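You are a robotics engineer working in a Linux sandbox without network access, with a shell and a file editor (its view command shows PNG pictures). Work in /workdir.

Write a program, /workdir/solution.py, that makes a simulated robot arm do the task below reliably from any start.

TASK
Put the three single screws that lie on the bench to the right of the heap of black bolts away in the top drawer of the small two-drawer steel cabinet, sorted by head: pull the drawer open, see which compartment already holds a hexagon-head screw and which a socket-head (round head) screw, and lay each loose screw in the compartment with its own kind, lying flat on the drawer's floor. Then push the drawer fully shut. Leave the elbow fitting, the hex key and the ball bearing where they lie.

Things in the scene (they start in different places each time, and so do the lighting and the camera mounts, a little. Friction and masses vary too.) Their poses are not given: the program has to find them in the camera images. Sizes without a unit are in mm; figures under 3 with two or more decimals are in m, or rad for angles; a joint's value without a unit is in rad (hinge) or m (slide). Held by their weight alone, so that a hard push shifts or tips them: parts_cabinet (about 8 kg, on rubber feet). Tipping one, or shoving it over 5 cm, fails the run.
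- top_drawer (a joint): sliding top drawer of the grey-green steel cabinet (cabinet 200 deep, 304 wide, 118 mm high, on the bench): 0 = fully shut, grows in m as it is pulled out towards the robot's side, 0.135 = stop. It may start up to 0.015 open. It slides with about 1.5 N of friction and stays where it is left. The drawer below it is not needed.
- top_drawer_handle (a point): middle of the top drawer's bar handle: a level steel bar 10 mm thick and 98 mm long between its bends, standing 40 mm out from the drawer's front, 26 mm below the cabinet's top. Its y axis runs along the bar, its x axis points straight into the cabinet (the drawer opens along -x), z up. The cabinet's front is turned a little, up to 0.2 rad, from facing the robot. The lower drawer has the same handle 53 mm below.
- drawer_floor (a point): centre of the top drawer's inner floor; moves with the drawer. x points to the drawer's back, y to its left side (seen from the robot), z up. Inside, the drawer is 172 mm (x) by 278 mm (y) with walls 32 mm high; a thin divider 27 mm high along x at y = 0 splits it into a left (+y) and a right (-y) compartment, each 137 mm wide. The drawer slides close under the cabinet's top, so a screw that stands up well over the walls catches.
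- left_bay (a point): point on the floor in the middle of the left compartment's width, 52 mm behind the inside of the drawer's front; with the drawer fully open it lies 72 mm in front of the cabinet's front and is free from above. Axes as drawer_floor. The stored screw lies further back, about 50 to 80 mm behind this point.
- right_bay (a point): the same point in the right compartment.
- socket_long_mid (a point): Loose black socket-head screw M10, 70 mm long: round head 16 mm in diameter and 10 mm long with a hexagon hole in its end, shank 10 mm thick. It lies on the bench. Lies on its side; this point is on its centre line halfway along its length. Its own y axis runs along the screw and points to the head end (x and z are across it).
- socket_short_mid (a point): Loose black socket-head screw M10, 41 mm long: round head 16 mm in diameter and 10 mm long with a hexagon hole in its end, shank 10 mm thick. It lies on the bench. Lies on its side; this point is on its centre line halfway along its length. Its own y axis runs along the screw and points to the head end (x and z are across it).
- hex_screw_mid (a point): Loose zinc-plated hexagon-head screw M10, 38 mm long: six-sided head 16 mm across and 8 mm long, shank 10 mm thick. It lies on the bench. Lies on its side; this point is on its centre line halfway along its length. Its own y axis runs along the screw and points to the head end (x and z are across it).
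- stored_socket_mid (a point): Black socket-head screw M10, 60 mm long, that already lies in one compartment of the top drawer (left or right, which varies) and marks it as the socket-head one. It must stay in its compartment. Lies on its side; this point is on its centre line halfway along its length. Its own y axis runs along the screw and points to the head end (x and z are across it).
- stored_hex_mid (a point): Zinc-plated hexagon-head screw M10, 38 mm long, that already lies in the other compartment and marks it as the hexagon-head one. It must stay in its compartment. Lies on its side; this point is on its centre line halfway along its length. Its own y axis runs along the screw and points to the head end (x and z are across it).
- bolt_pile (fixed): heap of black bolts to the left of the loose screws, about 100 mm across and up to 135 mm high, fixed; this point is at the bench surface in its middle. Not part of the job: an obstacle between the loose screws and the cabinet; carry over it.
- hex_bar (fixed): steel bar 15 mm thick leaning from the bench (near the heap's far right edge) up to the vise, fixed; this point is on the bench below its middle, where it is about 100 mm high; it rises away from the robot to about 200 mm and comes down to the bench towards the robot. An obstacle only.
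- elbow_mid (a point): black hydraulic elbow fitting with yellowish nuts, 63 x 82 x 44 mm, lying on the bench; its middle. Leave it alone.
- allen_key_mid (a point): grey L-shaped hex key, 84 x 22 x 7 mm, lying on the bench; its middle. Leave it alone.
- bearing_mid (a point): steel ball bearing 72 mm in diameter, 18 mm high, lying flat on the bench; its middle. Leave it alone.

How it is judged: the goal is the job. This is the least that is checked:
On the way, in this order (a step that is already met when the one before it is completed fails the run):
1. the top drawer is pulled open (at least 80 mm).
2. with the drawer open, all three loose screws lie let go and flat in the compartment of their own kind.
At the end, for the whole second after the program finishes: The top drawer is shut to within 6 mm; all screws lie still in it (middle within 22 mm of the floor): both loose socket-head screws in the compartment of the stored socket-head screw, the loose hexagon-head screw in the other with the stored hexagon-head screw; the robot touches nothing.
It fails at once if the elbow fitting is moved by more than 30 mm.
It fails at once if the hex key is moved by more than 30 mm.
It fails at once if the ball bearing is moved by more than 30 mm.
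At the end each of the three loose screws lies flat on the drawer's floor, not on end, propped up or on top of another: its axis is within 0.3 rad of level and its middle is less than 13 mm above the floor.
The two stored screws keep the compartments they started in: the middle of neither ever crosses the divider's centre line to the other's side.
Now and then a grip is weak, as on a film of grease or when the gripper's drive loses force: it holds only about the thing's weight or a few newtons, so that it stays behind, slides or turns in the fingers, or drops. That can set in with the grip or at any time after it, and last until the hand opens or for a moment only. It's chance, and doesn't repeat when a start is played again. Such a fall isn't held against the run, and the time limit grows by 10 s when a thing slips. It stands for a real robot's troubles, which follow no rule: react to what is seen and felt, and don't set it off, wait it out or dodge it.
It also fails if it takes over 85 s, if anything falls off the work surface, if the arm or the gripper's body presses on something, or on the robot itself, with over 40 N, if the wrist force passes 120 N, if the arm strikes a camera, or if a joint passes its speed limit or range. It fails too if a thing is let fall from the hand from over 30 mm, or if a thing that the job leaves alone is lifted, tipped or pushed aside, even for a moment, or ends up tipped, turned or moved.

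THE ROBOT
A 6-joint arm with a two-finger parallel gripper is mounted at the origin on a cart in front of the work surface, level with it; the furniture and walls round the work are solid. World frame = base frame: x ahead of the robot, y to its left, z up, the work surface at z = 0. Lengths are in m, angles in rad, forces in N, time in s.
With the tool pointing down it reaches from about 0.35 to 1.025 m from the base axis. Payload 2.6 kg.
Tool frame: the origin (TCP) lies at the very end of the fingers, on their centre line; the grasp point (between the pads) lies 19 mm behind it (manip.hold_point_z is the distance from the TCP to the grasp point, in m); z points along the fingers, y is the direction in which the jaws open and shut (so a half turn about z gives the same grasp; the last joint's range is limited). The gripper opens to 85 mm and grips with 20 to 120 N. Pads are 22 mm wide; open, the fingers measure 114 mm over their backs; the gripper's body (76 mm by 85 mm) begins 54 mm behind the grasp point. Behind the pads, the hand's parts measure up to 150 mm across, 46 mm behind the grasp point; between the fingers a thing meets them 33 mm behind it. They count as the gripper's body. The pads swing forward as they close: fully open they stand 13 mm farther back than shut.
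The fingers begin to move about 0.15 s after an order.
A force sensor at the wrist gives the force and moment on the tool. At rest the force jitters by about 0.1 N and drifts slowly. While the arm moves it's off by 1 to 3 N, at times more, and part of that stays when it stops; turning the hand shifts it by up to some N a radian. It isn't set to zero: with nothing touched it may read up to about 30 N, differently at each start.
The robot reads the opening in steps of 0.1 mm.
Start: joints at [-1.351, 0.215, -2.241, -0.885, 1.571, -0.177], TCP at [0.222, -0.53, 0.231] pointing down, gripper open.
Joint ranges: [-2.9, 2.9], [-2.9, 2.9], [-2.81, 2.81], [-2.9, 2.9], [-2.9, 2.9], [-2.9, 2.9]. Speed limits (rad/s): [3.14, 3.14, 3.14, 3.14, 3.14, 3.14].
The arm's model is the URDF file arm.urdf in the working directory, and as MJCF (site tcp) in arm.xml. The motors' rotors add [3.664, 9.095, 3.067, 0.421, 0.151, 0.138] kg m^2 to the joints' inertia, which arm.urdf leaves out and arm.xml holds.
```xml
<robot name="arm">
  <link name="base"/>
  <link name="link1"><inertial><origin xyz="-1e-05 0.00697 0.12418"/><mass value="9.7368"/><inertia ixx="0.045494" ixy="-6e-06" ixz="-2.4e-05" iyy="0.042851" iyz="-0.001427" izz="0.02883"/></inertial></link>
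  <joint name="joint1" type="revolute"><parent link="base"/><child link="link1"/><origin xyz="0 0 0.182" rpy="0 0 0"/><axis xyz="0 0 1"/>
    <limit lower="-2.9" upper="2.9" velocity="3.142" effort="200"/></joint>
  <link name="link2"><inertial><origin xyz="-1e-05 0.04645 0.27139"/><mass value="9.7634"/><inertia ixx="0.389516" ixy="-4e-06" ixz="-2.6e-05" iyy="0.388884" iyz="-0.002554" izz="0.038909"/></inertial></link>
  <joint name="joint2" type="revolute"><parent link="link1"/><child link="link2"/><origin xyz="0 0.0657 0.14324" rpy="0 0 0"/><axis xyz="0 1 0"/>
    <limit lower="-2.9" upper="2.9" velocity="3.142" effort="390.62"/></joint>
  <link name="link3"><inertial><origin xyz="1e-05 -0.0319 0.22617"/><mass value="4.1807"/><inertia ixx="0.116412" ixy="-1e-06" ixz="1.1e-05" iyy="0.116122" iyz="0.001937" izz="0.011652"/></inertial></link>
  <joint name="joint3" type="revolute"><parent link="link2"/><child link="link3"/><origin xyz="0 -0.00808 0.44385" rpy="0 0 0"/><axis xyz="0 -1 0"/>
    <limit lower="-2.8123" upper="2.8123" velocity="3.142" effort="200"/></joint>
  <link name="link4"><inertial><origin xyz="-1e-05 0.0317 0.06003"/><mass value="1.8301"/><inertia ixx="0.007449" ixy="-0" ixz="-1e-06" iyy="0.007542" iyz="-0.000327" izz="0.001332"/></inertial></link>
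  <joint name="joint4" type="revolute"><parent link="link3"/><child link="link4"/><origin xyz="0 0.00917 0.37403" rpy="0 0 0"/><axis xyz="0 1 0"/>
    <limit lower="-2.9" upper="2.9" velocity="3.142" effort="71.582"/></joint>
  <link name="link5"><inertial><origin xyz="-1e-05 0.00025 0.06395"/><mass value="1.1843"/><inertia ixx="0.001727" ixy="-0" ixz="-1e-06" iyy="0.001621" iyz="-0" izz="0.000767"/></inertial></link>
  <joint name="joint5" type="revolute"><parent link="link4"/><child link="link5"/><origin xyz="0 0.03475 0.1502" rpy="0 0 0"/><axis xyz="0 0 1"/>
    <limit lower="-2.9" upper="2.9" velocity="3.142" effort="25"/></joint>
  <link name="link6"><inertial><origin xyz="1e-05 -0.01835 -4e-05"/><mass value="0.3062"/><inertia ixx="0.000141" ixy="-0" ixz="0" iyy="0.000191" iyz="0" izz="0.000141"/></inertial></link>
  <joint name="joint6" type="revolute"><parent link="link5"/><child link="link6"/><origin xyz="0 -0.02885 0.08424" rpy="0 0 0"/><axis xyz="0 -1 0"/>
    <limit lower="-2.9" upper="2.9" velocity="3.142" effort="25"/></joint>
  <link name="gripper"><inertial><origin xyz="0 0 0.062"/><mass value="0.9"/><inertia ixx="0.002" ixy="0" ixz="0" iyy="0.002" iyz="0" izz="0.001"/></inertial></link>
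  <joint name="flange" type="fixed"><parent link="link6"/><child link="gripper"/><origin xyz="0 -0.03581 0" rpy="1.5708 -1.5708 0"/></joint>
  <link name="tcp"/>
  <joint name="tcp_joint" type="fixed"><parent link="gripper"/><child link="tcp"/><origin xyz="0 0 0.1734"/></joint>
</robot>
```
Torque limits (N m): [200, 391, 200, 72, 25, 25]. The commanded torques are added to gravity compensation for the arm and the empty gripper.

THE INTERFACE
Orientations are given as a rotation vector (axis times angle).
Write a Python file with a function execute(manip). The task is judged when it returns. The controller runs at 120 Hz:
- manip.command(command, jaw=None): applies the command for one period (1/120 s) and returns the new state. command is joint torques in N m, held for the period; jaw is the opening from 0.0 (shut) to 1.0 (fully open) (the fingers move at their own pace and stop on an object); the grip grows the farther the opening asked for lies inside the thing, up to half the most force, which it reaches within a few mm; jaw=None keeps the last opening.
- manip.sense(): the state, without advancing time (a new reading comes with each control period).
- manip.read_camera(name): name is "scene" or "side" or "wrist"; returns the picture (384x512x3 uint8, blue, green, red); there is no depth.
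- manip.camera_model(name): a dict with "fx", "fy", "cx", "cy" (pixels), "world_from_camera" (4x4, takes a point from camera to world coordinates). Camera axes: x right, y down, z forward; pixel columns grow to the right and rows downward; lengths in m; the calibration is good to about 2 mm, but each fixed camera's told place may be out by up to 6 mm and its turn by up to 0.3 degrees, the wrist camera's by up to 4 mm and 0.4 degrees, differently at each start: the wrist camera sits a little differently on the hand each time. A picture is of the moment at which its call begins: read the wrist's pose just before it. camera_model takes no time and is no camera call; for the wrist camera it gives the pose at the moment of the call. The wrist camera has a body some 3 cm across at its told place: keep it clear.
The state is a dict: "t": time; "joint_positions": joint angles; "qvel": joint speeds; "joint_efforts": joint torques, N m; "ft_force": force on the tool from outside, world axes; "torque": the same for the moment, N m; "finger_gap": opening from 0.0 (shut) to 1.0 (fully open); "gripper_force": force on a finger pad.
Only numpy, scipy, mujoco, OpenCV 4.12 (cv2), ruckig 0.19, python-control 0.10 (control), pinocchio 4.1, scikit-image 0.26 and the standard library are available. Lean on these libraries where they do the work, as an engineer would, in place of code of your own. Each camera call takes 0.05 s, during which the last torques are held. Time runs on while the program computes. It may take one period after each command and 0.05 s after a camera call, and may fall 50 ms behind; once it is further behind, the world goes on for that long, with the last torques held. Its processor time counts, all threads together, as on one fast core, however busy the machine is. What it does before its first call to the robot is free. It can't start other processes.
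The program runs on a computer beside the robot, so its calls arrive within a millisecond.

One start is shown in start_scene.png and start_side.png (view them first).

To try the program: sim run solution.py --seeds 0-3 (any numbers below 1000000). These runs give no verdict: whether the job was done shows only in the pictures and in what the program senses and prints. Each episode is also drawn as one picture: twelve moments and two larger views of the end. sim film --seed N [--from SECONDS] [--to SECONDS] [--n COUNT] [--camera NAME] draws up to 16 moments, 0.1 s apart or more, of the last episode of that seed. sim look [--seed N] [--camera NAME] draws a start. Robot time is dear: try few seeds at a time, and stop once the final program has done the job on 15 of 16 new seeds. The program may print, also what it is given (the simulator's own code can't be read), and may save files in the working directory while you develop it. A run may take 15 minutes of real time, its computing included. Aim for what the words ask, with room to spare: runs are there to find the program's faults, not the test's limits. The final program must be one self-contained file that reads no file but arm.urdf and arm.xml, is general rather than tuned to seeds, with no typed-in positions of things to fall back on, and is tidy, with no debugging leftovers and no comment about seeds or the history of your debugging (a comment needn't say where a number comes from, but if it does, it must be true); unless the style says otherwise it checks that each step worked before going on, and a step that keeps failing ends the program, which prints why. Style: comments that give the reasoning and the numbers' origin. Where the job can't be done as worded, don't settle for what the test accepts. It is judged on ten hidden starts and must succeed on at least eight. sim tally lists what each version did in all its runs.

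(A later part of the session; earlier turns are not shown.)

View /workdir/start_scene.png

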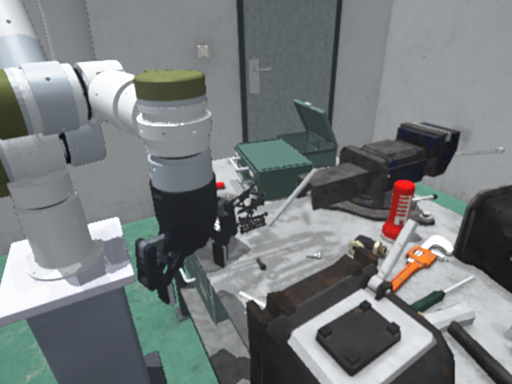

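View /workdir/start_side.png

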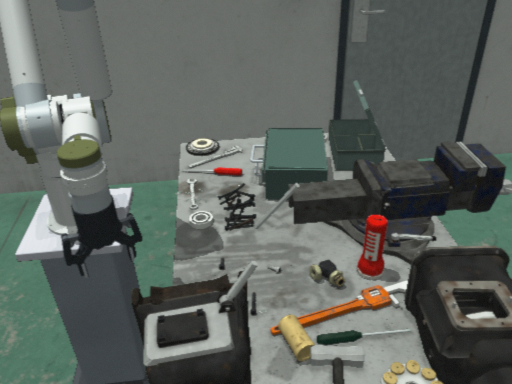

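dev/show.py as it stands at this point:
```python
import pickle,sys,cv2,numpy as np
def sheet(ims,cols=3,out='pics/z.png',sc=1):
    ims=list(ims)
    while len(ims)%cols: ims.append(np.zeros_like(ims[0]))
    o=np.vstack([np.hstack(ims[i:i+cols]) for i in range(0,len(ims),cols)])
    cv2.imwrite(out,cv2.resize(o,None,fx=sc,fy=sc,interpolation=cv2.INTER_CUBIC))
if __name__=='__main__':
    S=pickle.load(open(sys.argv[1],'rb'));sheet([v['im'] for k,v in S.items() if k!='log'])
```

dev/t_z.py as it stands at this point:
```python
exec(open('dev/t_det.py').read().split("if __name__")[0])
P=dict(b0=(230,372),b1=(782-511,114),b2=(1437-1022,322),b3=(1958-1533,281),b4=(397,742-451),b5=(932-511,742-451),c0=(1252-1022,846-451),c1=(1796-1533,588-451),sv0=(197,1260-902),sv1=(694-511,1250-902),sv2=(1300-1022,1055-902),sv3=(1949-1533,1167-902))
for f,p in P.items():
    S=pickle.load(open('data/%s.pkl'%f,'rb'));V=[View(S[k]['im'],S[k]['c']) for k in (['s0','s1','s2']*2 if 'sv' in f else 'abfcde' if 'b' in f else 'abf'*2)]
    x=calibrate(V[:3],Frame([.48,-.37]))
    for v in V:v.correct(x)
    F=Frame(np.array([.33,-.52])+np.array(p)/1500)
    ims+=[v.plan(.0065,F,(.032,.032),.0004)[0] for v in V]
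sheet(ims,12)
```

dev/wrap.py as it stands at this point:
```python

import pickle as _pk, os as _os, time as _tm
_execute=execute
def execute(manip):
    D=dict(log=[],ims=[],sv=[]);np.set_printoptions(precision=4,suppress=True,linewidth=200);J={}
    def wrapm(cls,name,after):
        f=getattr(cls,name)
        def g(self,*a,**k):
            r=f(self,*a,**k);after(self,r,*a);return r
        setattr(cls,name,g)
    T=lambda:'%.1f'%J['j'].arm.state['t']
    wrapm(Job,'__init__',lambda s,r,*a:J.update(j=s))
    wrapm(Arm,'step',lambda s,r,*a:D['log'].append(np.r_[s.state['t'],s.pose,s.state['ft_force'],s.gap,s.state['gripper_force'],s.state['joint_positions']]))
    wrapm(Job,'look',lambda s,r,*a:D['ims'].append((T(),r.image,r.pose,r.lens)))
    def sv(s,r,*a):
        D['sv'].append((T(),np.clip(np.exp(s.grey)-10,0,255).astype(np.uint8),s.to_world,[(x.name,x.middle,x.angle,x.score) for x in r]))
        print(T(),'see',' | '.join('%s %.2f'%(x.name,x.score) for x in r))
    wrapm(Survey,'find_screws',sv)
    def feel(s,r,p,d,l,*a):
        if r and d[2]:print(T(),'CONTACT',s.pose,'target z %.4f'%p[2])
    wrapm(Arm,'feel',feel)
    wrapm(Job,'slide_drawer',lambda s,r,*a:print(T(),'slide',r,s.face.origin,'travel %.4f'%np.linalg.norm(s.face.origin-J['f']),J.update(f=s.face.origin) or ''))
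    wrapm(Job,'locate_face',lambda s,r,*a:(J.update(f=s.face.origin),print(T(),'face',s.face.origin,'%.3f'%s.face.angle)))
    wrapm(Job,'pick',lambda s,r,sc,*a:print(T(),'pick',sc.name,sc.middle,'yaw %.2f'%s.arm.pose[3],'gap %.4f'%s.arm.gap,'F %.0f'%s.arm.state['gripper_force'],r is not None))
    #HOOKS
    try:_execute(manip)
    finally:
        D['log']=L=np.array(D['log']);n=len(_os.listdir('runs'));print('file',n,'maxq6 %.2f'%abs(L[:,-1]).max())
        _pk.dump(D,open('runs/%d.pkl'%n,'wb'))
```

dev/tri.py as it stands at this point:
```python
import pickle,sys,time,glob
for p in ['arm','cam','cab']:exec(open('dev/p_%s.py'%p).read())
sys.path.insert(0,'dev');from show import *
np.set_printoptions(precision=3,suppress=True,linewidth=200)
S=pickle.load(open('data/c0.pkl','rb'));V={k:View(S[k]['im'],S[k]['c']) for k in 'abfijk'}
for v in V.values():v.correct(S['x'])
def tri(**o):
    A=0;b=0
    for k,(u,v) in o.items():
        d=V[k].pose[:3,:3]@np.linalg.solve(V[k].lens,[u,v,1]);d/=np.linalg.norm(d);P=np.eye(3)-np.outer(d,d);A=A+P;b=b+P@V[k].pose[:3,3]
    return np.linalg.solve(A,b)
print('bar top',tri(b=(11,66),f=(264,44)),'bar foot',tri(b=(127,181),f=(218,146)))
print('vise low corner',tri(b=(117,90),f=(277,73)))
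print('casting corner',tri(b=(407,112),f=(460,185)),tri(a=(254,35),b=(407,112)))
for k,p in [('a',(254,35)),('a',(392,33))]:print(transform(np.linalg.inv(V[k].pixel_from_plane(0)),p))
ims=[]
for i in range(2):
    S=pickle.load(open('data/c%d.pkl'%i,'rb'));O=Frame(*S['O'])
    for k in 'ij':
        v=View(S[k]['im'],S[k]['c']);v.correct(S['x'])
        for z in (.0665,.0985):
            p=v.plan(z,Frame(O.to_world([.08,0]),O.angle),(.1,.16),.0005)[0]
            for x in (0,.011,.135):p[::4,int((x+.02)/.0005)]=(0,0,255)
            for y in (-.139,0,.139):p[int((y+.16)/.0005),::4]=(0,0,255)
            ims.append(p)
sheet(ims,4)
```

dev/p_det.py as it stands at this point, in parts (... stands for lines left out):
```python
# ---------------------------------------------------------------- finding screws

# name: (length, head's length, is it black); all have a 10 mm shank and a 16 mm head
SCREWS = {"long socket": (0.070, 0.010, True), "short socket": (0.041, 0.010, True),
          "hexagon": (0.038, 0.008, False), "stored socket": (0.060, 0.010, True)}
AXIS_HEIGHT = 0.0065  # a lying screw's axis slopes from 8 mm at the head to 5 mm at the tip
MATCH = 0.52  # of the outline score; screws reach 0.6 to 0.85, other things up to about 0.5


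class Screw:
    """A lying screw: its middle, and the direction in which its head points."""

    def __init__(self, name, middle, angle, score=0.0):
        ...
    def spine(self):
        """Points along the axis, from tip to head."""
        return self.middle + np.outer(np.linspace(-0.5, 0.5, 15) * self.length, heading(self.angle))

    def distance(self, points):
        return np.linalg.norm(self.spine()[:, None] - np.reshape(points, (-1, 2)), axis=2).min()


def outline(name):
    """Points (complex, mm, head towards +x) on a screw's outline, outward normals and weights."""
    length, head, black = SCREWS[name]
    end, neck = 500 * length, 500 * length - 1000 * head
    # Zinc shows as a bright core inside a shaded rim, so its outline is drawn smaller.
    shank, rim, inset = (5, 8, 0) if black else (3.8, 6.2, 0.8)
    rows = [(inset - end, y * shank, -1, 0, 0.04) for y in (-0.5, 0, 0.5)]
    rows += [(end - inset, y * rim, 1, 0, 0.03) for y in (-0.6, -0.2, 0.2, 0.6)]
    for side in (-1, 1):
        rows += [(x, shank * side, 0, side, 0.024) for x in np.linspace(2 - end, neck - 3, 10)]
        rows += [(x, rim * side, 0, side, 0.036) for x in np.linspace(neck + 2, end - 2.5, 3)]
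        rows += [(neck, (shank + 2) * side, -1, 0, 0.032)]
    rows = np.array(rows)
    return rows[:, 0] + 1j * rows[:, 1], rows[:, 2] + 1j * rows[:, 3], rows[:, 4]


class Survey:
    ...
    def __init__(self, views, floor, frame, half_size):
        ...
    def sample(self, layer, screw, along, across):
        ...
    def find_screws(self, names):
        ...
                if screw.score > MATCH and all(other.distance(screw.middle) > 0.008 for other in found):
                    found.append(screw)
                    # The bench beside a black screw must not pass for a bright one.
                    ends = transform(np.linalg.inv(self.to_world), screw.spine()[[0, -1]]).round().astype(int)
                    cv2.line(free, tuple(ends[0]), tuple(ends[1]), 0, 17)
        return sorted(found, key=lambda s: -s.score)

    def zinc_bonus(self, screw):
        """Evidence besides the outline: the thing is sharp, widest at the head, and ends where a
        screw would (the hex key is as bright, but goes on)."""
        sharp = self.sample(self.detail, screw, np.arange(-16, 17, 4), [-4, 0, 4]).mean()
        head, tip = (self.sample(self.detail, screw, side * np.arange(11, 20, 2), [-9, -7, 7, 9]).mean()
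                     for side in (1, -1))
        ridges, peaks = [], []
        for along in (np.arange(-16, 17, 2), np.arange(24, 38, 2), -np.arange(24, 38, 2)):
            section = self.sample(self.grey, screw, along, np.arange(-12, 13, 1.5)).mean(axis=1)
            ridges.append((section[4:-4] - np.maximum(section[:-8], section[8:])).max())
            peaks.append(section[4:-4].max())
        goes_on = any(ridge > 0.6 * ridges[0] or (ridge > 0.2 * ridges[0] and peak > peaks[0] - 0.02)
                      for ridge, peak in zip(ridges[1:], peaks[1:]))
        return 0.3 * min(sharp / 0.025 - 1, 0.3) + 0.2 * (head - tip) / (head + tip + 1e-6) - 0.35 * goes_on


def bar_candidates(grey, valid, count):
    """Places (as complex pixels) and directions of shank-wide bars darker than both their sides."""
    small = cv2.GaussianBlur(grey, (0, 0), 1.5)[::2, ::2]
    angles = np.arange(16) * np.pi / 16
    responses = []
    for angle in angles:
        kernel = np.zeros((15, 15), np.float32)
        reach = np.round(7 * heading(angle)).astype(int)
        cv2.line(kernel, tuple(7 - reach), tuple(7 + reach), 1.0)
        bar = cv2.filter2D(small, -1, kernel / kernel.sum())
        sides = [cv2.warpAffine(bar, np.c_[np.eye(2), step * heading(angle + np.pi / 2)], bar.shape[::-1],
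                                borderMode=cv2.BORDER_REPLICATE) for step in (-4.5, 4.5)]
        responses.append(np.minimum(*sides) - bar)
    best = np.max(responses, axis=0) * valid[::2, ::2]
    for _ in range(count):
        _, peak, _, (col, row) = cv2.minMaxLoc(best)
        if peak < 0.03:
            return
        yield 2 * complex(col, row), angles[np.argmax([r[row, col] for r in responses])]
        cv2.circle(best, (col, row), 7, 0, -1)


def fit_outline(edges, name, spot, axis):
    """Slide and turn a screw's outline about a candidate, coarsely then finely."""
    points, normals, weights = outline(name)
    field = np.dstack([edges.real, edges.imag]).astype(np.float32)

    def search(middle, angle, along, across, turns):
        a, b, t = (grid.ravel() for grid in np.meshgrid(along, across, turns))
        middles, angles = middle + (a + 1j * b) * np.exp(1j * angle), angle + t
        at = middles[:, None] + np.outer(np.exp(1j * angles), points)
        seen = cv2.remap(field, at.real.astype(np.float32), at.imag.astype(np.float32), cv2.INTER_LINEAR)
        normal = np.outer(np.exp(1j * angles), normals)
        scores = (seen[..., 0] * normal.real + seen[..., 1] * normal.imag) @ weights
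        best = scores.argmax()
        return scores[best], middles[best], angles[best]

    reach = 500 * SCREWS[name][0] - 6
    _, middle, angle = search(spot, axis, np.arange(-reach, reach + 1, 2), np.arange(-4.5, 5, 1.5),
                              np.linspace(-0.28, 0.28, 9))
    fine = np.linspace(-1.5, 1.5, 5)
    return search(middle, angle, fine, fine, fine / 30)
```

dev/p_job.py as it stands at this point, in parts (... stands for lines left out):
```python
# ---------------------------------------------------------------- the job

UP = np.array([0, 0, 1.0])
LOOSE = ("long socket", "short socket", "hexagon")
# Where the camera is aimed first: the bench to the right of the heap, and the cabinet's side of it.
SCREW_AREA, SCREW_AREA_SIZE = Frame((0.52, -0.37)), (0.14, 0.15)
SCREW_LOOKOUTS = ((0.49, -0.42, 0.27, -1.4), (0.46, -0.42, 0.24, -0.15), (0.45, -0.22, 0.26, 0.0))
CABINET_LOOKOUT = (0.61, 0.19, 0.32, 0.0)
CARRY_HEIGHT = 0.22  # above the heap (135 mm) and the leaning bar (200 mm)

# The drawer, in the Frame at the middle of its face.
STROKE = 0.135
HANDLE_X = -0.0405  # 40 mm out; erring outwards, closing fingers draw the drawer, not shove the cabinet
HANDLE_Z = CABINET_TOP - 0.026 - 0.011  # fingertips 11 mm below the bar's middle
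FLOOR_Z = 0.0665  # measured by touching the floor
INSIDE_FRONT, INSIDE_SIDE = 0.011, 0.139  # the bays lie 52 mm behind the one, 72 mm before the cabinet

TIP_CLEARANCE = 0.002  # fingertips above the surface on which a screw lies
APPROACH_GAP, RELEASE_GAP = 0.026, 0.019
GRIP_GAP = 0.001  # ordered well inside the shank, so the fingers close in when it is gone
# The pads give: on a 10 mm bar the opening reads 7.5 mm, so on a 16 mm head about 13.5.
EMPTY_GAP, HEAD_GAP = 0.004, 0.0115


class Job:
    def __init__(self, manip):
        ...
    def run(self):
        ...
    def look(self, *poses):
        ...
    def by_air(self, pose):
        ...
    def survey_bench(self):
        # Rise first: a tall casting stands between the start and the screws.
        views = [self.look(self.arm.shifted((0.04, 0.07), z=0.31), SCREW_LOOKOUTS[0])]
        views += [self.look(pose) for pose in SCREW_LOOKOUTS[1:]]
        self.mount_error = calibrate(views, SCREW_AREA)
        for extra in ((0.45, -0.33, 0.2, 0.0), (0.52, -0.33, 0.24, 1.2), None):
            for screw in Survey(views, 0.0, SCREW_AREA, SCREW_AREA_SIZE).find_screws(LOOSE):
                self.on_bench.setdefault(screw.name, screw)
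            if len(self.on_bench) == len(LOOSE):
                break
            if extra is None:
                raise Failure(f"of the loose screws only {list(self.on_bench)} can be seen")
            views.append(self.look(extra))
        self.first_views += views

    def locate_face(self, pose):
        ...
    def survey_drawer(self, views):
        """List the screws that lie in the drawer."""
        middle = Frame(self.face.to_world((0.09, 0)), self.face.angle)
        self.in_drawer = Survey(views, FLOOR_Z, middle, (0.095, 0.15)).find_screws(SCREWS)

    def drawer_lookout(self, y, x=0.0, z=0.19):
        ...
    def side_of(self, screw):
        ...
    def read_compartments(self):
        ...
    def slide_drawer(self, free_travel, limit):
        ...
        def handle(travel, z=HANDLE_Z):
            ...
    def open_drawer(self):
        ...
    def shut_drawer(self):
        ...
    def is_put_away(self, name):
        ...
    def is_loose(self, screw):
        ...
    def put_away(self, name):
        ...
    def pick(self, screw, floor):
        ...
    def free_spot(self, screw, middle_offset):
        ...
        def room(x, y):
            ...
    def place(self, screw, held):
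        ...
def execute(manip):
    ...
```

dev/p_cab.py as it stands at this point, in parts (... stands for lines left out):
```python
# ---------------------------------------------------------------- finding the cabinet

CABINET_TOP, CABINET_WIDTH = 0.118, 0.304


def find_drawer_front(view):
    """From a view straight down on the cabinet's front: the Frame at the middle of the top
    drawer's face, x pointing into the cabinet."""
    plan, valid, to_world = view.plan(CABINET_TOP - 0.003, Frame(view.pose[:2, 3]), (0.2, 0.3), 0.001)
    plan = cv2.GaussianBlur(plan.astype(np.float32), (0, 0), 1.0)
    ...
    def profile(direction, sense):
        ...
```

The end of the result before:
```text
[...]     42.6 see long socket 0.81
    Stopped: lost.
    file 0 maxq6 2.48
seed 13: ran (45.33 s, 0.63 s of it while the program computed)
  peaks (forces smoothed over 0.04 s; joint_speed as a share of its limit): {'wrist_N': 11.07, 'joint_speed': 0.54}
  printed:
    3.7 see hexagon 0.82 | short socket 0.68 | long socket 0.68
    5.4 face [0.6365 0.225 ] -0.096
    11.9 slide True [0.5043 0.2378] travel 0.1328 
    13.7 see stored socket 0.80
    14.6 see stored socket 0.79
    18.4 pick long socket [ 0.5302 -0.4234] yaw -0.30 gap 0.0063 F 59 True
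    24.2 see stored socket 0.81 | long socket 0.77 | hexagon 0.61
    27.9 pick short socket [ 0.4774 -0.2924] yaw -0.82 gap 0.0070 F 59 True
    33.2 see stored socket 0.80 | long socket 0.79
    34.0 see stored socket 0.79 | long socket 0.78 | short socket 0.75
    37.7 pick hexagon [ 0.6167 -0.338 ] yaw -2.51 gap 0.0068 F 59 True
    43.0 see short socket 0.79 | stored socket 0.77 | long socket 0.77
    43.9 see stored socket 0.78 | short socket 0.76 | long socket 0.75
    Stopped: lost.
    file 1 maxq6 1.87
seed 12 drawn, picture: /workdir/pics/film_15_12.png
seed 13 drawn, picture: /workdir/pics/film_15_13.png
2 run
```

```bash
cd /workdir; cat > dev/v.py <<'E'
import pickle,sys,cv2,numpy as np
sys.path.insert(0,'dev');from show import *
ims=[]
for a in sys.argv[1:]:
    n,_,r=a.partition(':');D=pickle.load(open('runs/%s.pkl'%n,'rb'));t0,t1=map(float,(r or '0-999').split('-'))
    for t,im,*_ in D['ims']:
        if t0<=float(t)<=t1:im=im.copy();cv2.putText(im,n+' '+t,(5,375),0,.7,(0,255,255),2);ims.append(im)
sheet(ims,4)
E
python dev/v.py 0:13-99 1:13-99
```

View /workdir/pics/z.png

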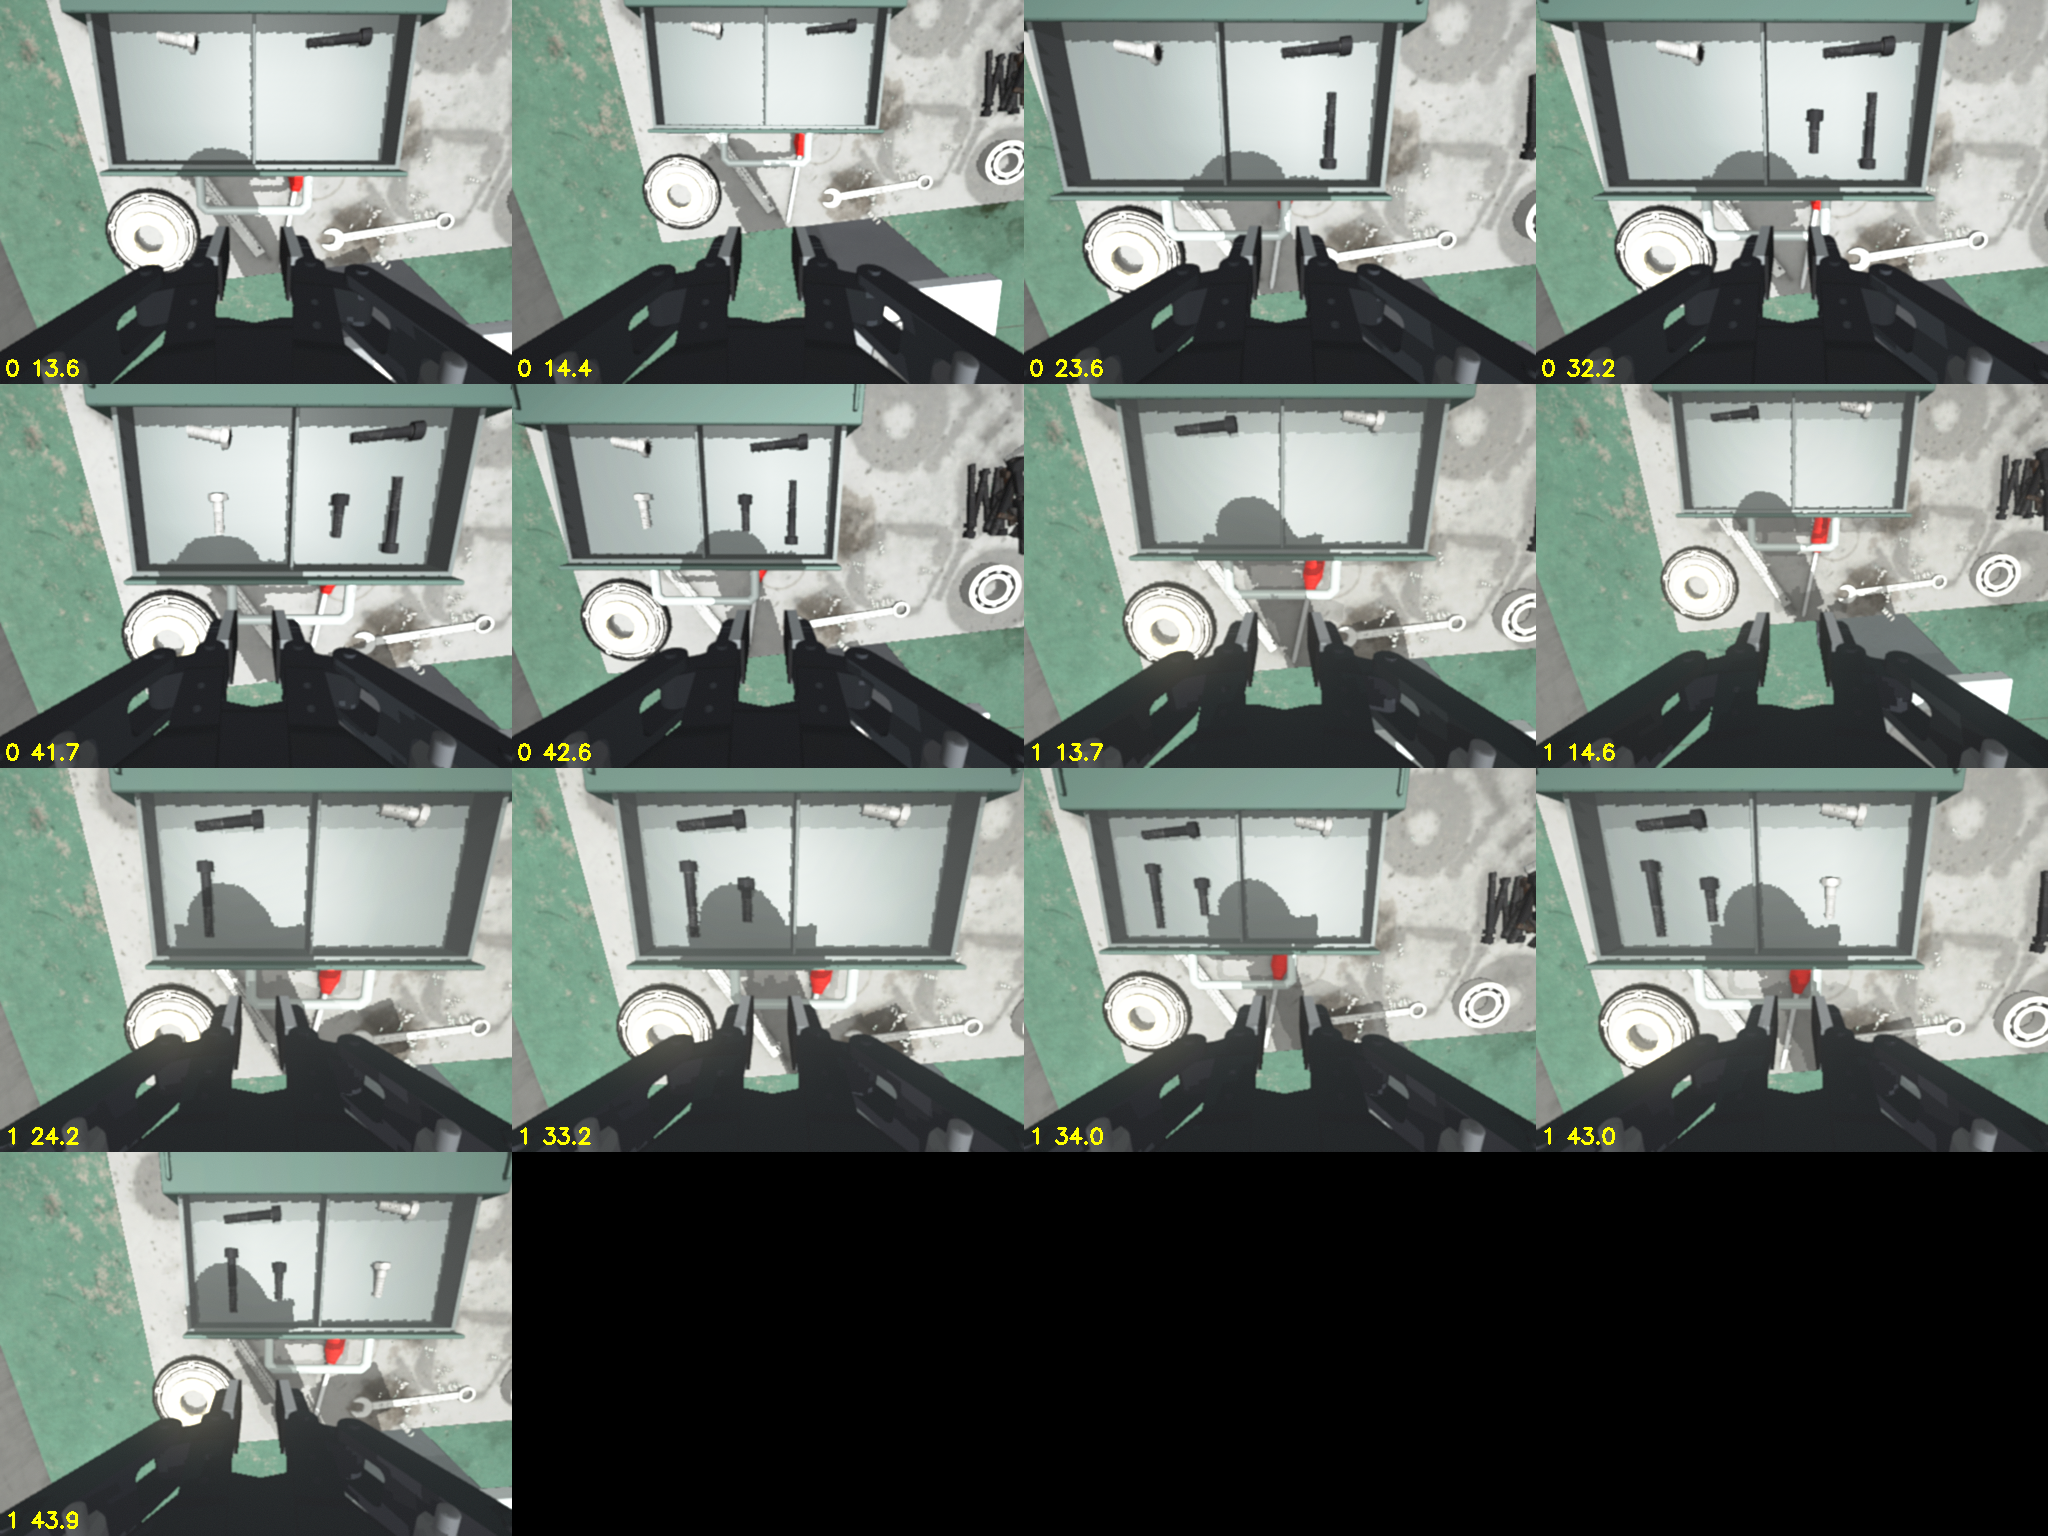

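```bash
cd /workdir; cat > dev/t_z.py <<'E'
exec(open('dev/t_det.py').read().split("if __name__")[0])
I=[pickle.load(open('runs/%d.pkl'%n,'rb'))['ims'][k][1] for n in (0,1) for k in (-3,-2,-1)]+[pickle.load(open('data/c%d.pkl'%n,'rb'))[k]['im'] for n,k in [(0,'i'),(0,'j'),(1,'i')]]
for im in I:
    p=np.log(cv2.GaussianBlur(im.astype(np.float32),(0,0),.8)+10)[:230];c=(p[...,0]+p[...,2])/2-p[...,1]
    print(np.median(c[60:130,150:230]))
    ims.append(np.clip((c+.06)/.08*255,0,255).astype(np.uint8))
sheet(ims,3,sc=1.2)
E
python dev/t_z.py
```

View /workdir/pics/z.png

```text
-0.024255753
-0.022261858
-0.030353546
-0.032912493
-0.030993938
-0.021371365
-0.042953968
-0.14146185
-0.021755219
```

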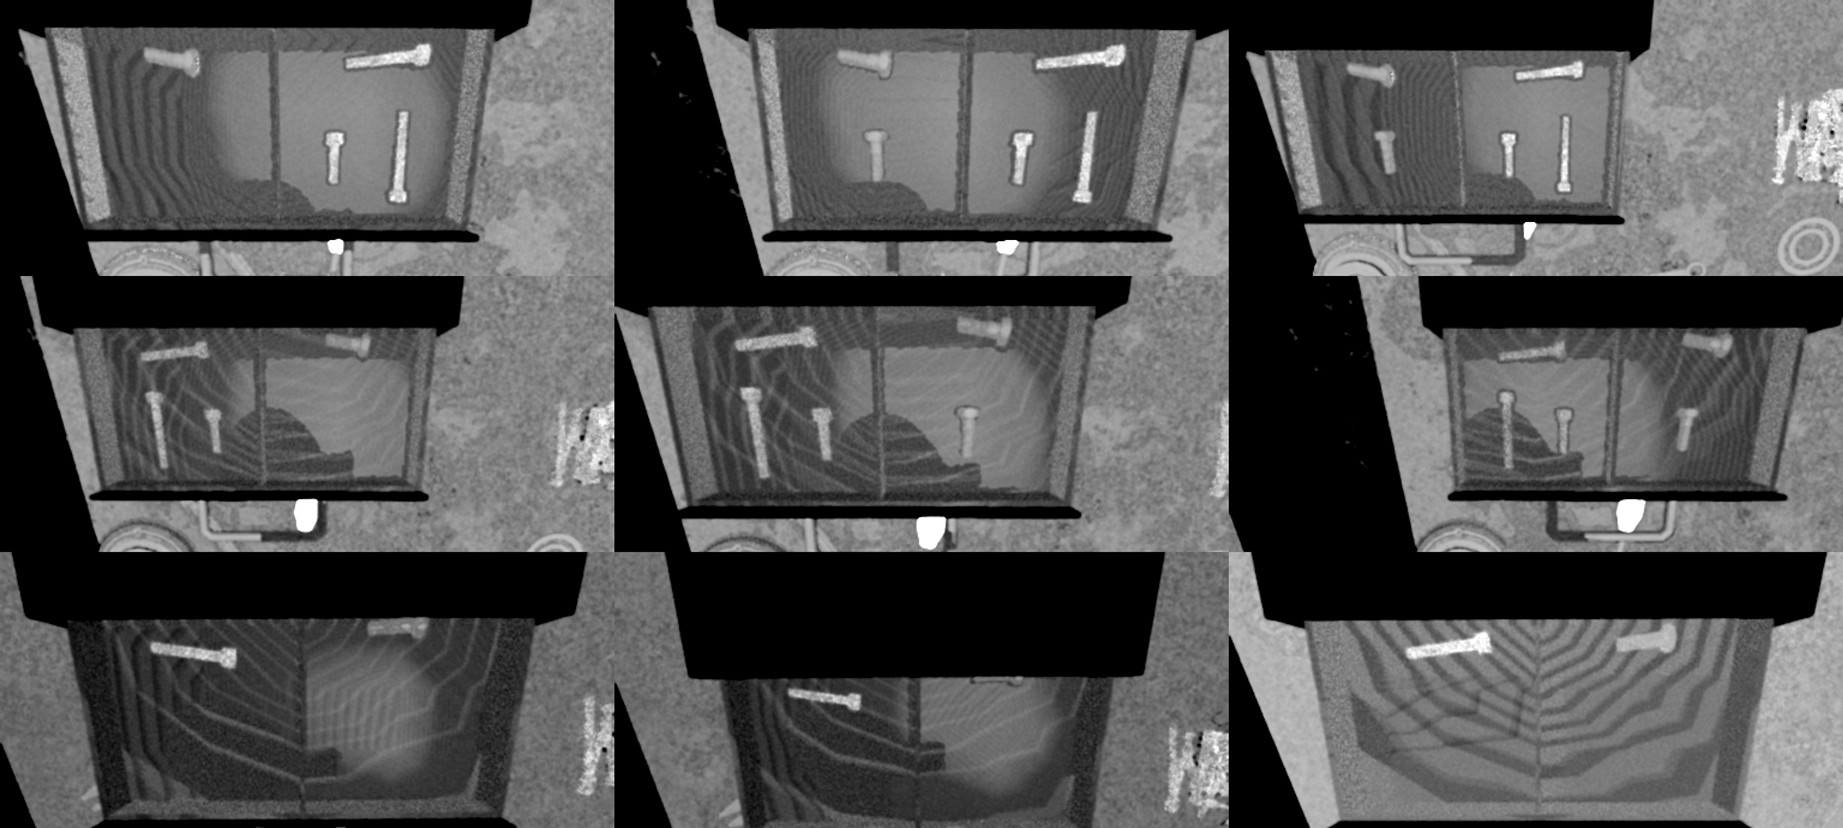

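```bash
cd /workdir; python - <<'E'
s=open('dev/p_det.py').read()
a=s.index('def outline');b=s.index('def bar_candidates')
s=s[:a]+'''def outline(name, core=False):
    """Points (complex, mm, head towards +x) on a screw's outline, outward normals and weights.

    `core` draws it smaller, round the bright middle that zinc shows inside a shaded rim.
    """
    length, head, _ = SCREWS[name]
    end, neck = 500 * length, 500 * length - 1000 * head
    shank, rim, inset = (3.8, 6.2, 0.8) if core else (5, 8, 0)
    rows = [(inset - end, y * shank, -1, 0, 0.04) for y in (-0.5, 0, 0.5)]
    rows += [(end - inset, y * rim, 1, 0, 0.03) for y in (-0.6, -0.2, 0.2, 0.6)]
    for side in (-1, 1):
        rows += [(x, shank * side, 0, side, 0.024) for x in np.linspace(2 - end, neck - 3, 10)]
        rows += [(x, rim * side, 0, side, 0.036) for x in np.linspace(neck + 2, end - 2.5, 3)]
        rows += [(neck, (shank + 2) * side, -1, 0, 0.032)]
    rows = np.array(rows)
    return rows[:, 0] + 1j * rows[:, 1], rows[:, 2] + 1j * rows[:, 3], rows[:, 4]


class Survey:
    """Several views of one level floor, laid over each other as plans of 1 mm a pixel."""

    def __init__(self, views, floor, frame, half_size):
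        self.frame = frame
        self.plans, self.valids, maps = zip(*(v.plan(floor + AXIS_HEIGHT, frame, half_size, 0.001) for v in views))
        self.to_world = maps[0]
        self.greys = [log_grey(plan) for plan in self.plans]
        # The arm's shadow falls elsewhere in each view; the brightest value at each spot is free of it.
        self.grey = np.max(np.multiply(self.greys, self.valids), axis=0)
        self.free = cv2.erode(np.max(self.valids, axis=0), np.ones((7, 7)))
        self.screws = []

    def mean(self, layers):
        return np.sum(np.multiply(layers, self.valids), axis=0) / np.maximum(np.sum(self.valids, axis=0), 1)

    def edges(self, layers, knee):
        """Gradients (complex), levelled off above `knee` per mm. They then count by direction more
        than by strength, so that only a whole outline scores well."""
        slopes = []
        for layer in layers:
            layer = cv2.GaussianBlur(layer, (0, 0), 0.8)
            slopes.append((cv2.Sobel(layer, -1, 1, 0) + 1j * cv2.Sobel(layer, -1, 0, 1)) / 8)
        return self.free * self.mean([slope / (np.abs(slope) + knee) for slope in slopes])

    def sample(self, layer, screw, along, across):
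        """A layer's values on a grid given in mm from the screw's middle."""
        grid = np.stack(np.meshgrid(along, across), axis=-1) / 1000
        at = transform(np.linalg.inv(self.to_world), Frame(screw.middle, screw.angle).to_world(grid))
        return cv2.remap(layer, at.astype(np.float32), None, cv2.INTER_LINEAR, borderMode=cv2.BORDER_REPLICATE)

    def match(self, edges, candidates, names, bonus=lambda screw: 0, core=False):
        """Try each named screw, head either way, on each candidate, and keep the good matches."""
        field = np.dstack([edges.real, edges.imag]).astype(np.float32)
        matches = []
        for spot, axis in candidates:
            fits = []
            for name in names:
                for start in (axis, axis + np.pi):
                    score, middle, angle = fit_outline(field, outline(name, core), spot, start)
                    screw = Screw(name, transform(self.to_world, [middle.real, middle.imag]),
                                  angle + self.frame.angle)
                    screw.score = score + bonus(screw)
                    fits.append(screw)
            matches.append(max(fits, key=lambda s: s.score))
        for screw in sorted(matches, key=lambda s: -s.score):
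            if screw.score > MATCH and all(other.distance(screw.middle) > 0.008 for other in self.screws):
                self.screws.append(screw)
                ends = transform(np.linalg.inv(self.to_world), screw.spine()[[0, -1]]).round().astype(int)
                cv2.line(self.free, tuple(ends[0]), tuple(ends[1]), 0, 19)


class BenchSurvey(Survey):
    def __init__(self, views, frame, half_size):
        super().__init__(views, 0.0, frame, half_size)
        # Things are sharp, the bench's marks blurred. Shadows' edges go by taking the least of all views.
        bands = [cv2.GaussianBlur(g, (0, 0), 0.8) - cv2.GaussianBlur(g, (0, 0), 2) for g in self.greys]
        self.detail = np.min([np.where(valid, np.sqrt(cv2.GaussianBlur(band**2, (0, 0), 2)), 1)
                              for band, valid in zip(bands, self.valids)], axis=0)

    def find_screws(self):
        sharp = self.detail > 0.015
        self.match(self.edges(self.greys, 0.05), bar_candidates(self.grey, self.free * sharp, 12), LOOSE[:2])
        # Zinc is hardly brighter than the bench's pale stripes, so sharpness has to help.
        shine = self.grey + 8 * np.minimum(self.detail, 0.04)
        self.match(-self.edges(self.greys, 0.025), bar_candidates(-shine, self.free * sharp, 20), LOOSE[2:],
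                   self.zinc_bonus, core=True)
        return self.screws

'''+s[s.index('    def zinc_bonus'):b]+'''class DrawerSurvey(Survey):
    """The drawer's floor is 2 to 4 % greener than the screws, in light and shade alike, which
    gives whole silhouettes where brightness would not."""

    def __init__(self, views, face):
        super().__init__(views, FLOOR_Z, Frame(face.to_world((0.09, 0)), face.angle), (0.1, 0.15))
        self.tints = []
        x, y = np.meshgrid(np.arange(self.free.shape[1]) / 1000 - 0.01, np.arange(self.free.shape[0]) / 1000 - 0.15)
        for view, plan, valid in zip(views, self.plans, self.valids):
            blue, green, red = cv2.split(np.log(cv2.GaussianBlur(plan.astype(np.float32), (0, 0), 0.8) + 10))
            tint = green - (blue + red) / 2
            self.tints.append(20 * (tint - np.median(tint)))
            # Leave out what the cabinet's top hides from this view.
            camera_x, camera_z = face.to_local(view.pose[:2, 3])[0], view.pose[2, 3]
            reach = (STROKE - camera_x) * (camera_z - FLOOR_Z - AXIS_HEIGHT) / (camera_z - CABINET_TOP)
            valid[x > camera_x + reach - 0.004] = 0
        self.inside = (x > INSIDE_FRONT + 0.003) & (np.abs(y) > 0.005) & (np.abs(y) < INSIDE_SIDE - 0.004)
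        self.inside &= np.max(self.valids, axis=0) > 0
        self.tint = self.mean(self.tints).astype(np.float32)

    def find_screws(self):
        self.match(self.edges(self.tints, 0.03), bar_candidates(self.tint, self.inside, 12), SCREWS,
                   lambda screw: 0 if self.looks_black(screw) == screw.black else -1)
        return self.screws

    def looks_black(self, screw):
        left, centre, right = self.sample(self.grey, screw, np.arange(-16, 17, 2), [-11, 0, 11])
        return np.median(centre - np.minimum(left, right)) < -0.13

    def stray_spot(self):
        """After find_screws: where something of a head's size is left that is no lying screw, or None."""
        spots = cv2.morphologyEx(cv2.GaussianBlur(self.tint, (0, 0), 1.5), cv2.MORPH_BLACKHAT, np.ones((29, 29)))
        spots = cv2.erode(spots * self.inside * self.free, np.ones((7, 7)))
        _, peak, _, at = cv2.minMaxLoc(cv2.GaussianBlur(spots, (0, 0), 2))
        self.peak=peak
        return transform(self.to_world, at) if peak > 0.2 else None


'''+s[b:]
s=s.replace("def fit_outline(edges, name, spot, axis)","def fit_outline(field, shape, spot, axis)").replace("""    points, normals, weights = outline(name)
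    field = np.dstack([edges.real, edges.imag]).astype(np.float32)
""","    points, normals, weights = shape\n").replace("reach = 500 * SCREWS[name][0] - 6","reach = points.real.max() - 5")
s=s.replace('AXIS_HEIGHT = ','LOOSE = ("long socket", "short socket", "hexagon")\nAXIS_HEIGHT = ',1)
s=s.replace("small = cv2.GaussianBlur(grey,","small = cv2.GaussianBlur(grey.astype(np.float32),")
open('dev/p_det.py','w').write(s)

s=open('dev/p_job.py').read()
a=s.index("# The drawer, in the Frame");b=s.index("TIP_CLEARANCE =")
blk=s[a:b];s=s[:a]+s[b:]
c=open('dev/p_cab.py').read().replace("CABINET_TOP, CABINET_WIDTH = 0.118, 0.304\n\n","CABINET_TOP, CABINET_WIDTH = 0.118, 0.304\n"+blk)
open('dev/p_cab.py','w').write(c)
s=s.replace('LOOSE = ("long socket", "short socket", "hexagon")\n','')
s=s.replace("Survey(views, 0.0, SCREW_AREA, SCREW_AREA_SIZE).find_screws(LOOSE)","BenchSurvey(views, SCREW_AREA, SCREW_AREA_SIZE).find_screws()")
s=s.replace('''        middle = Frame(self.face.to_world((0.09, 0)), self.face.angle)
        self.in_drawer = Survey(views, FLOOR_Z, middle, (0.095, 0.15)).find_screws(SCREWS)
''','''        survey = DrawerSurvey(views, self.face)
        self.in_drawer = survey.find_screws()
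        self.stray = survey.stray_spot()
''')
open('dev/p_job.py','w').write(s)
E
cat > dev/t_dr.py <<'E'
exec(open('dev/t_det.py').read().split("if __name__")[0])
MATCH=.35
def mk(im,pose,K):return View(im,dict(world_from_camera=pose,fx=K[0,0],fy=K[1,1],cx=K[0,2],cy=K[1,2]))
C=[]
for n,O in [(0,Frame([.4867,.2539],-.128)),(1,Frame([.5043,.2378],-.096))]:
    I=pickle.load(open('runs/%d.pkl'%n,'rb'))['ims'];V=[mk(*i[1:]) for i in I[4:]];C+=[([v],O) for v in V]+[(V[-2:],O)]
for n in (0,1):
    S=pickle.load(open('data/c%d.pkl'%n,'rb'));v=View(S['i']['im'],S['i']['c']);v.correct(S['x']);C.append(([v],Frame(*S['O'])))
for V,O in C:
    t=time.time();U=DrawerSurvey(V,O);R=U.find_screws();p=U.stray_spot();print(round(time.time()-t,2),[(s.name[:3],round(float(s.score),2)) for s in R],round(U.peak,2));U.grey=np.log(np.clip(138+U.tint*150,10,265));ims.append(draw(U,R))
sheet(ims,6,sc=.8)
E
python dev/t_dr.py
```

View /workdir/pics/z.png

```text
0.14 [('hex', 0.73), ('sto', 0.71), ('hex', 0.43)] 0.05
0.14 [('hex', 0.72), ('sto', 0.68)] 0.04
0.13 [('hex', 0.71), ('sto', 0.68), ('sho', 0.55)] 0.17
0.14 [('hex', 0.74), ('sto', 0.7), ('sho', 0.68), ('sto', 0.42)] 0.08
0.12 [('lon', 0.81), ('sto', 0.7), ('hex', 0.7), ('sho', 0.65)] 0.16
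0.12 [('hex', 0.77), ('hex', 0.7), ('sto', 0.6), ('sho', 0.56), ('sho', 0.41)] 0.16
0.12 [('hex', 0.69), ('hex', 0.69), ('sto', 0.63), ('sho', 0.6), ('sho', 0.52)] 0.1
0.12 [('hex', 0.72), ('sto', 0.71), ('hex', 0.38), ('hex', 0.36)] 0.06
0.14 [('hex', 0.7), ('sto', 0.68), ('hex', 0.41), ('hex', 0.39)] 0.12
0.13 [('hex', 0.68), ('sto', 0.66), ('lon', 0.57)] 0.2
0.13 [('lon', 0.71), ('hex', 0.71), ('sto', 0.69), ('sho', 0.62), ('hex', 0.37)] 0.32
0.13 [('lon', 0.72), ('hex', 0.72), ('sho', 0.72), ('sto', 0.69)] 0.23
0.13 [('lon', 0.77), ('hex', 0.73), ('sho', 0.73), ('sto', 0.71)] 0.21
0.14 [('hex', 0.72), ('hex', 0.67), ('sto', 0.55), ('sto', 0.52), ('hex', 0.47)] 0.26
0.11 [('hex', 0.7), ('sto', 0.6), ('lon', 0.6), ('hex', 0.59), ('sho', 0.45)] 0.13
0.13 [('sto', 0.75), ('hex', 0.66), ('hex', 0.4), ('hex', 0.39)] 0.14
0.14 [('sto', 0.76), ('hex', 0.72), ('hex', 0.58), ('hex', 0.54)] 0.21
```

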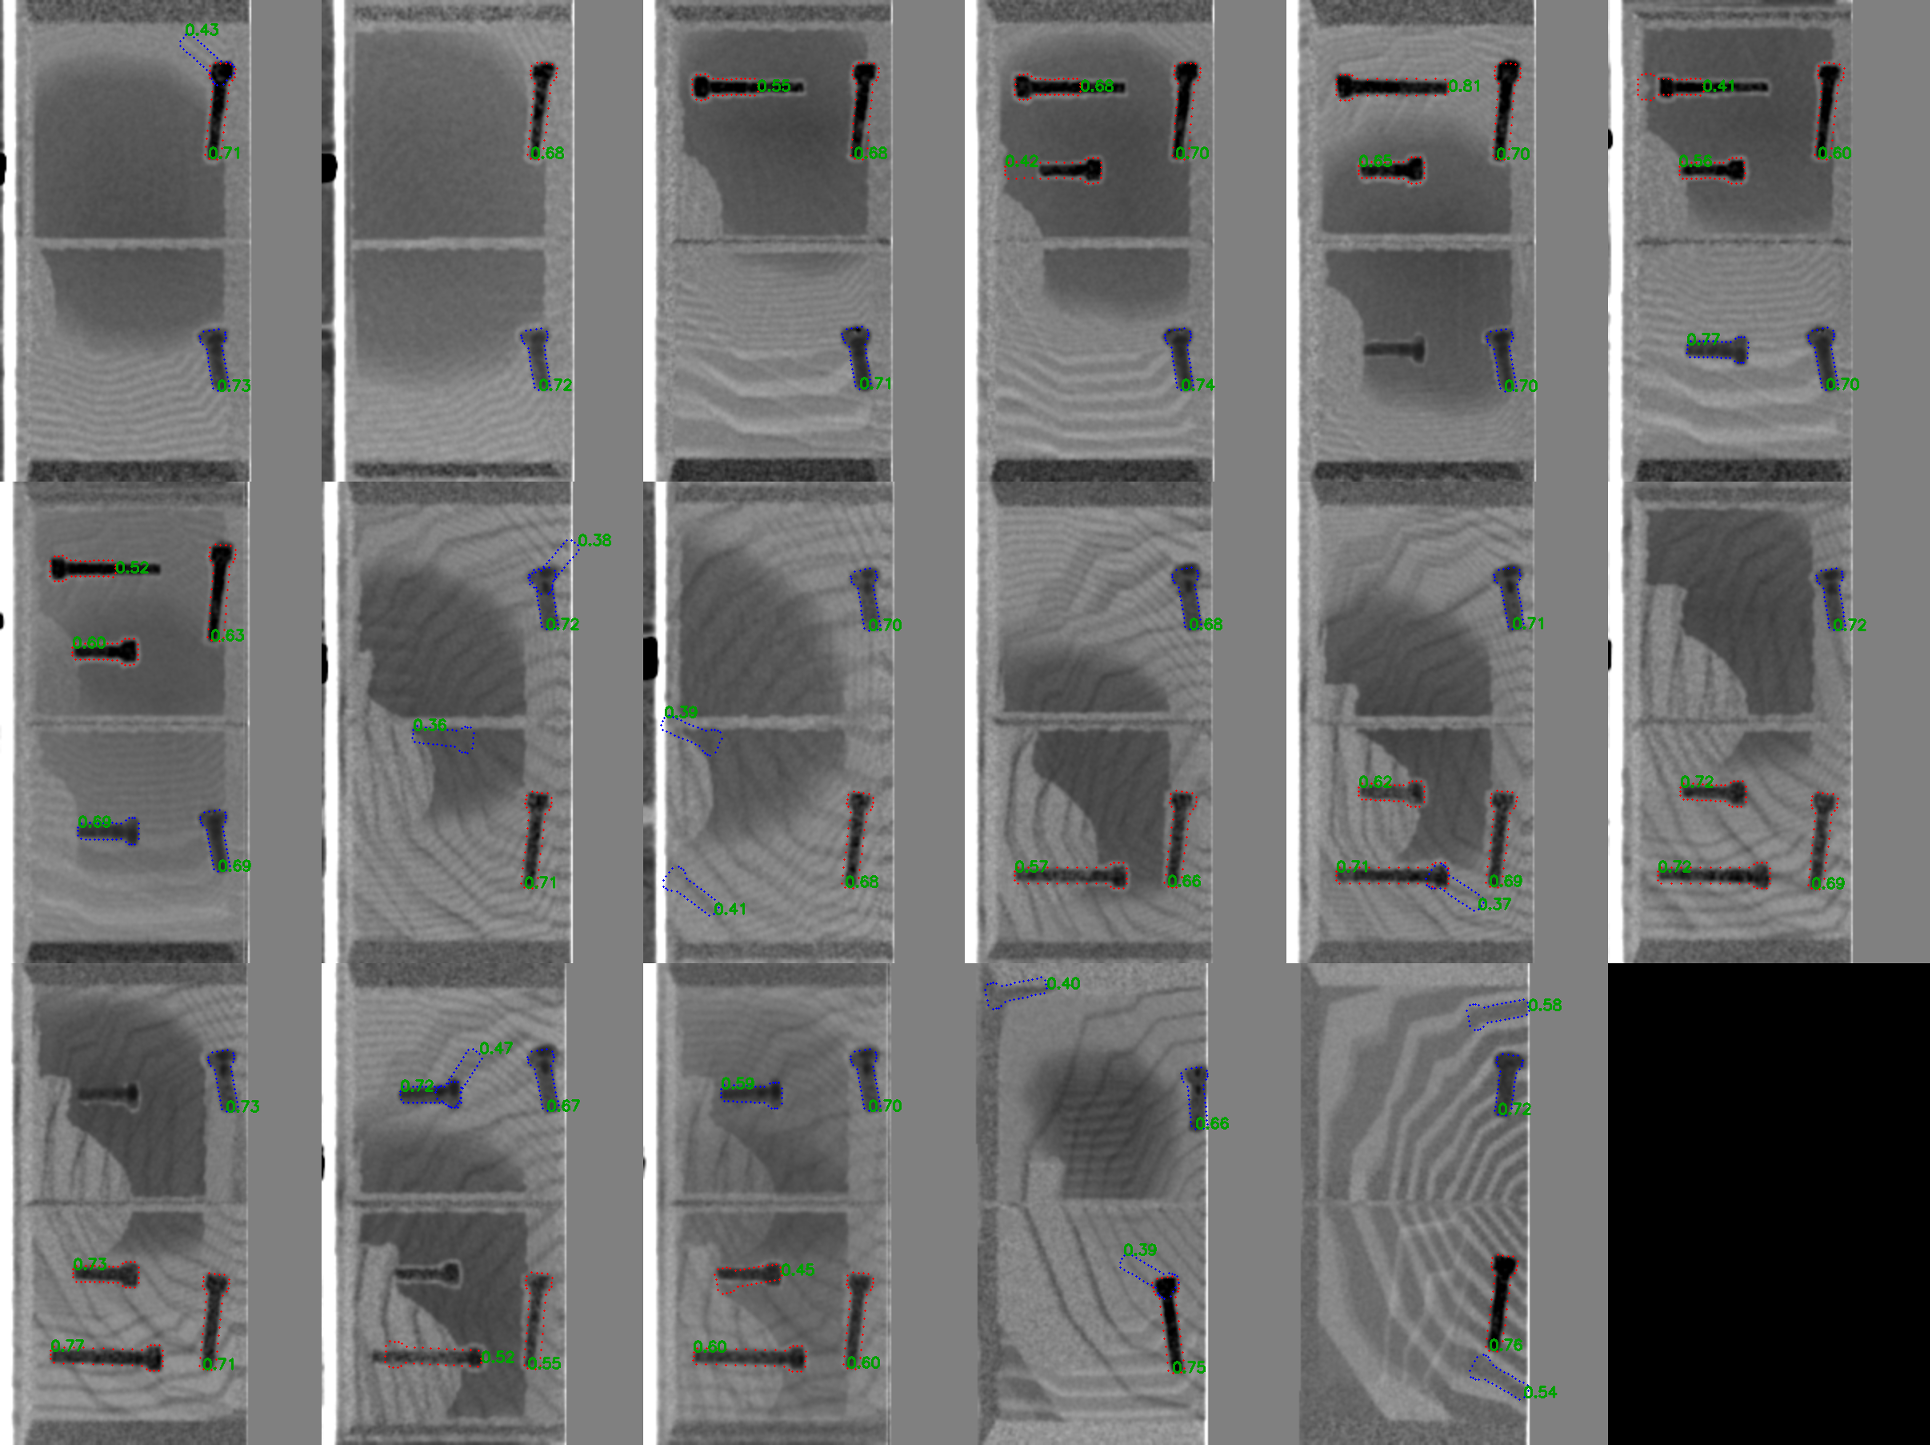

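```bash
cd /workdir; python - <<'E'
s=open('dev/p_det.py').read()
a=s.index('        self.match(self.edges(self.tints');b=s.index('    def stray_spot')
s=s[:a]+'''        """Black screws by brightness, zinc ones by tint. Each has to show in the other cue as well,
        which rules out strips of shadow and the colour banding of the smooth floor."""
        def dip(layer, screw):
            left, centre, right = self.sample(layer, screw, np.arange(-16, 17, 2), [-10, 0, 10])
            return np.median((left + right) / 2 - centre)

        def looks_black(screw):
            return 0 if dip(self.tint, screw) > 0.12 else -1

        def looks_zinc(screw):
            spread = np.ptp(self.sample(self.grey, screw, np.arange(-16, 17, 2), np.arange(-8, 9)), axis=0)
            return 0 if np.median(spread) > 0.05 and dip(self.grey, screw) < 0.3 else -1

        spots = list(bar_candidates(self.tint, self.inside, 12))
        self.match(self.edges(self.greys, 0.05), spots + list(bar_candidates(self.grey, self.inside, 8)),
                   [name for name in SCREWS if SCREWS[name][2]], looks_black)
        self.match(self.edges(self.tints, 0.03), spots, ["hexagon"], looks_zinc)
        return self.screws

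'''+s[b:]
open('dev/p_det.py','w').write(s)
E
python dev/t_dr.py
```

```text
0.19 [('sto', 0.76), ('hex', 0.73)] 0.05
0.2 [('sto', 0.77), ('lon', 0.36), ('hex', 0.51)] 0.04
0.18 [('lon', 0.83), ('sto', 0.8), ('hex', 0.71)] 0.17
0.19 [('lon', 0.83), ('sho', 0.82), ('sto', 0.78), ('hex', 0.74)] 0.08
0.19 [('sho', 0.83), ('lon', 0.82), ('sto', 0.7), ('hex', 0.7)] 0.16
0.18 [('lon', 0.81), ('sto', 0.8), ('sho', 0.77), ('hex', 0.77), ('hex', 0.7)] 0.16
0.16 [('lon', 0.81), ('sho', 0.79), ('sto', 0.74), ('hex', 0.69), ('hex', 0.69)] 0.1
0.18 [('sto', 0.8), ('hex', 0.72), ('hex', 0.38), ('hex', 0.36)] 0.06
0.17 [('sto', 0.78), ('hex', 0.7), ('hex', 0.39), ('hex', 0.35)] 0.12
0.17 [('sto', 0.81), ('lon', 0.77), ('hex', 0.68)] 0.2
0.17 [('sto', 0.81), ('lon', 0.79), ('sho', 0.73), ('hex', 0.71)] 0.32
0.17 [('sho', 0.77), ('lon', 0.77), ('sto', 0.77), ('hex', 0.72)] 0.23
0.18 [('sho', 0.79), ('sto', 0.78), ('lon', 0.77), ('hex', 0.73)] 0.21
0.17 [('sto', 0.79), ('lon', 0.74), ('sho', 0.73), ('hex', 0.72), ('hex', 0.67)] 0.26
0.16 [('sto', 0.79), ('sho', 0.76), ('lon', 0.75), ('hex', 0.7), ('hex', 0.59)] 0.13
0.17 [('sto', 0.79), ('hex', 0.66), ('hex', 0.4)] 0.14
0.17 [('sto', 0.8), ('hex', 0.72), ('hex', 0.44)] 0.21
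```

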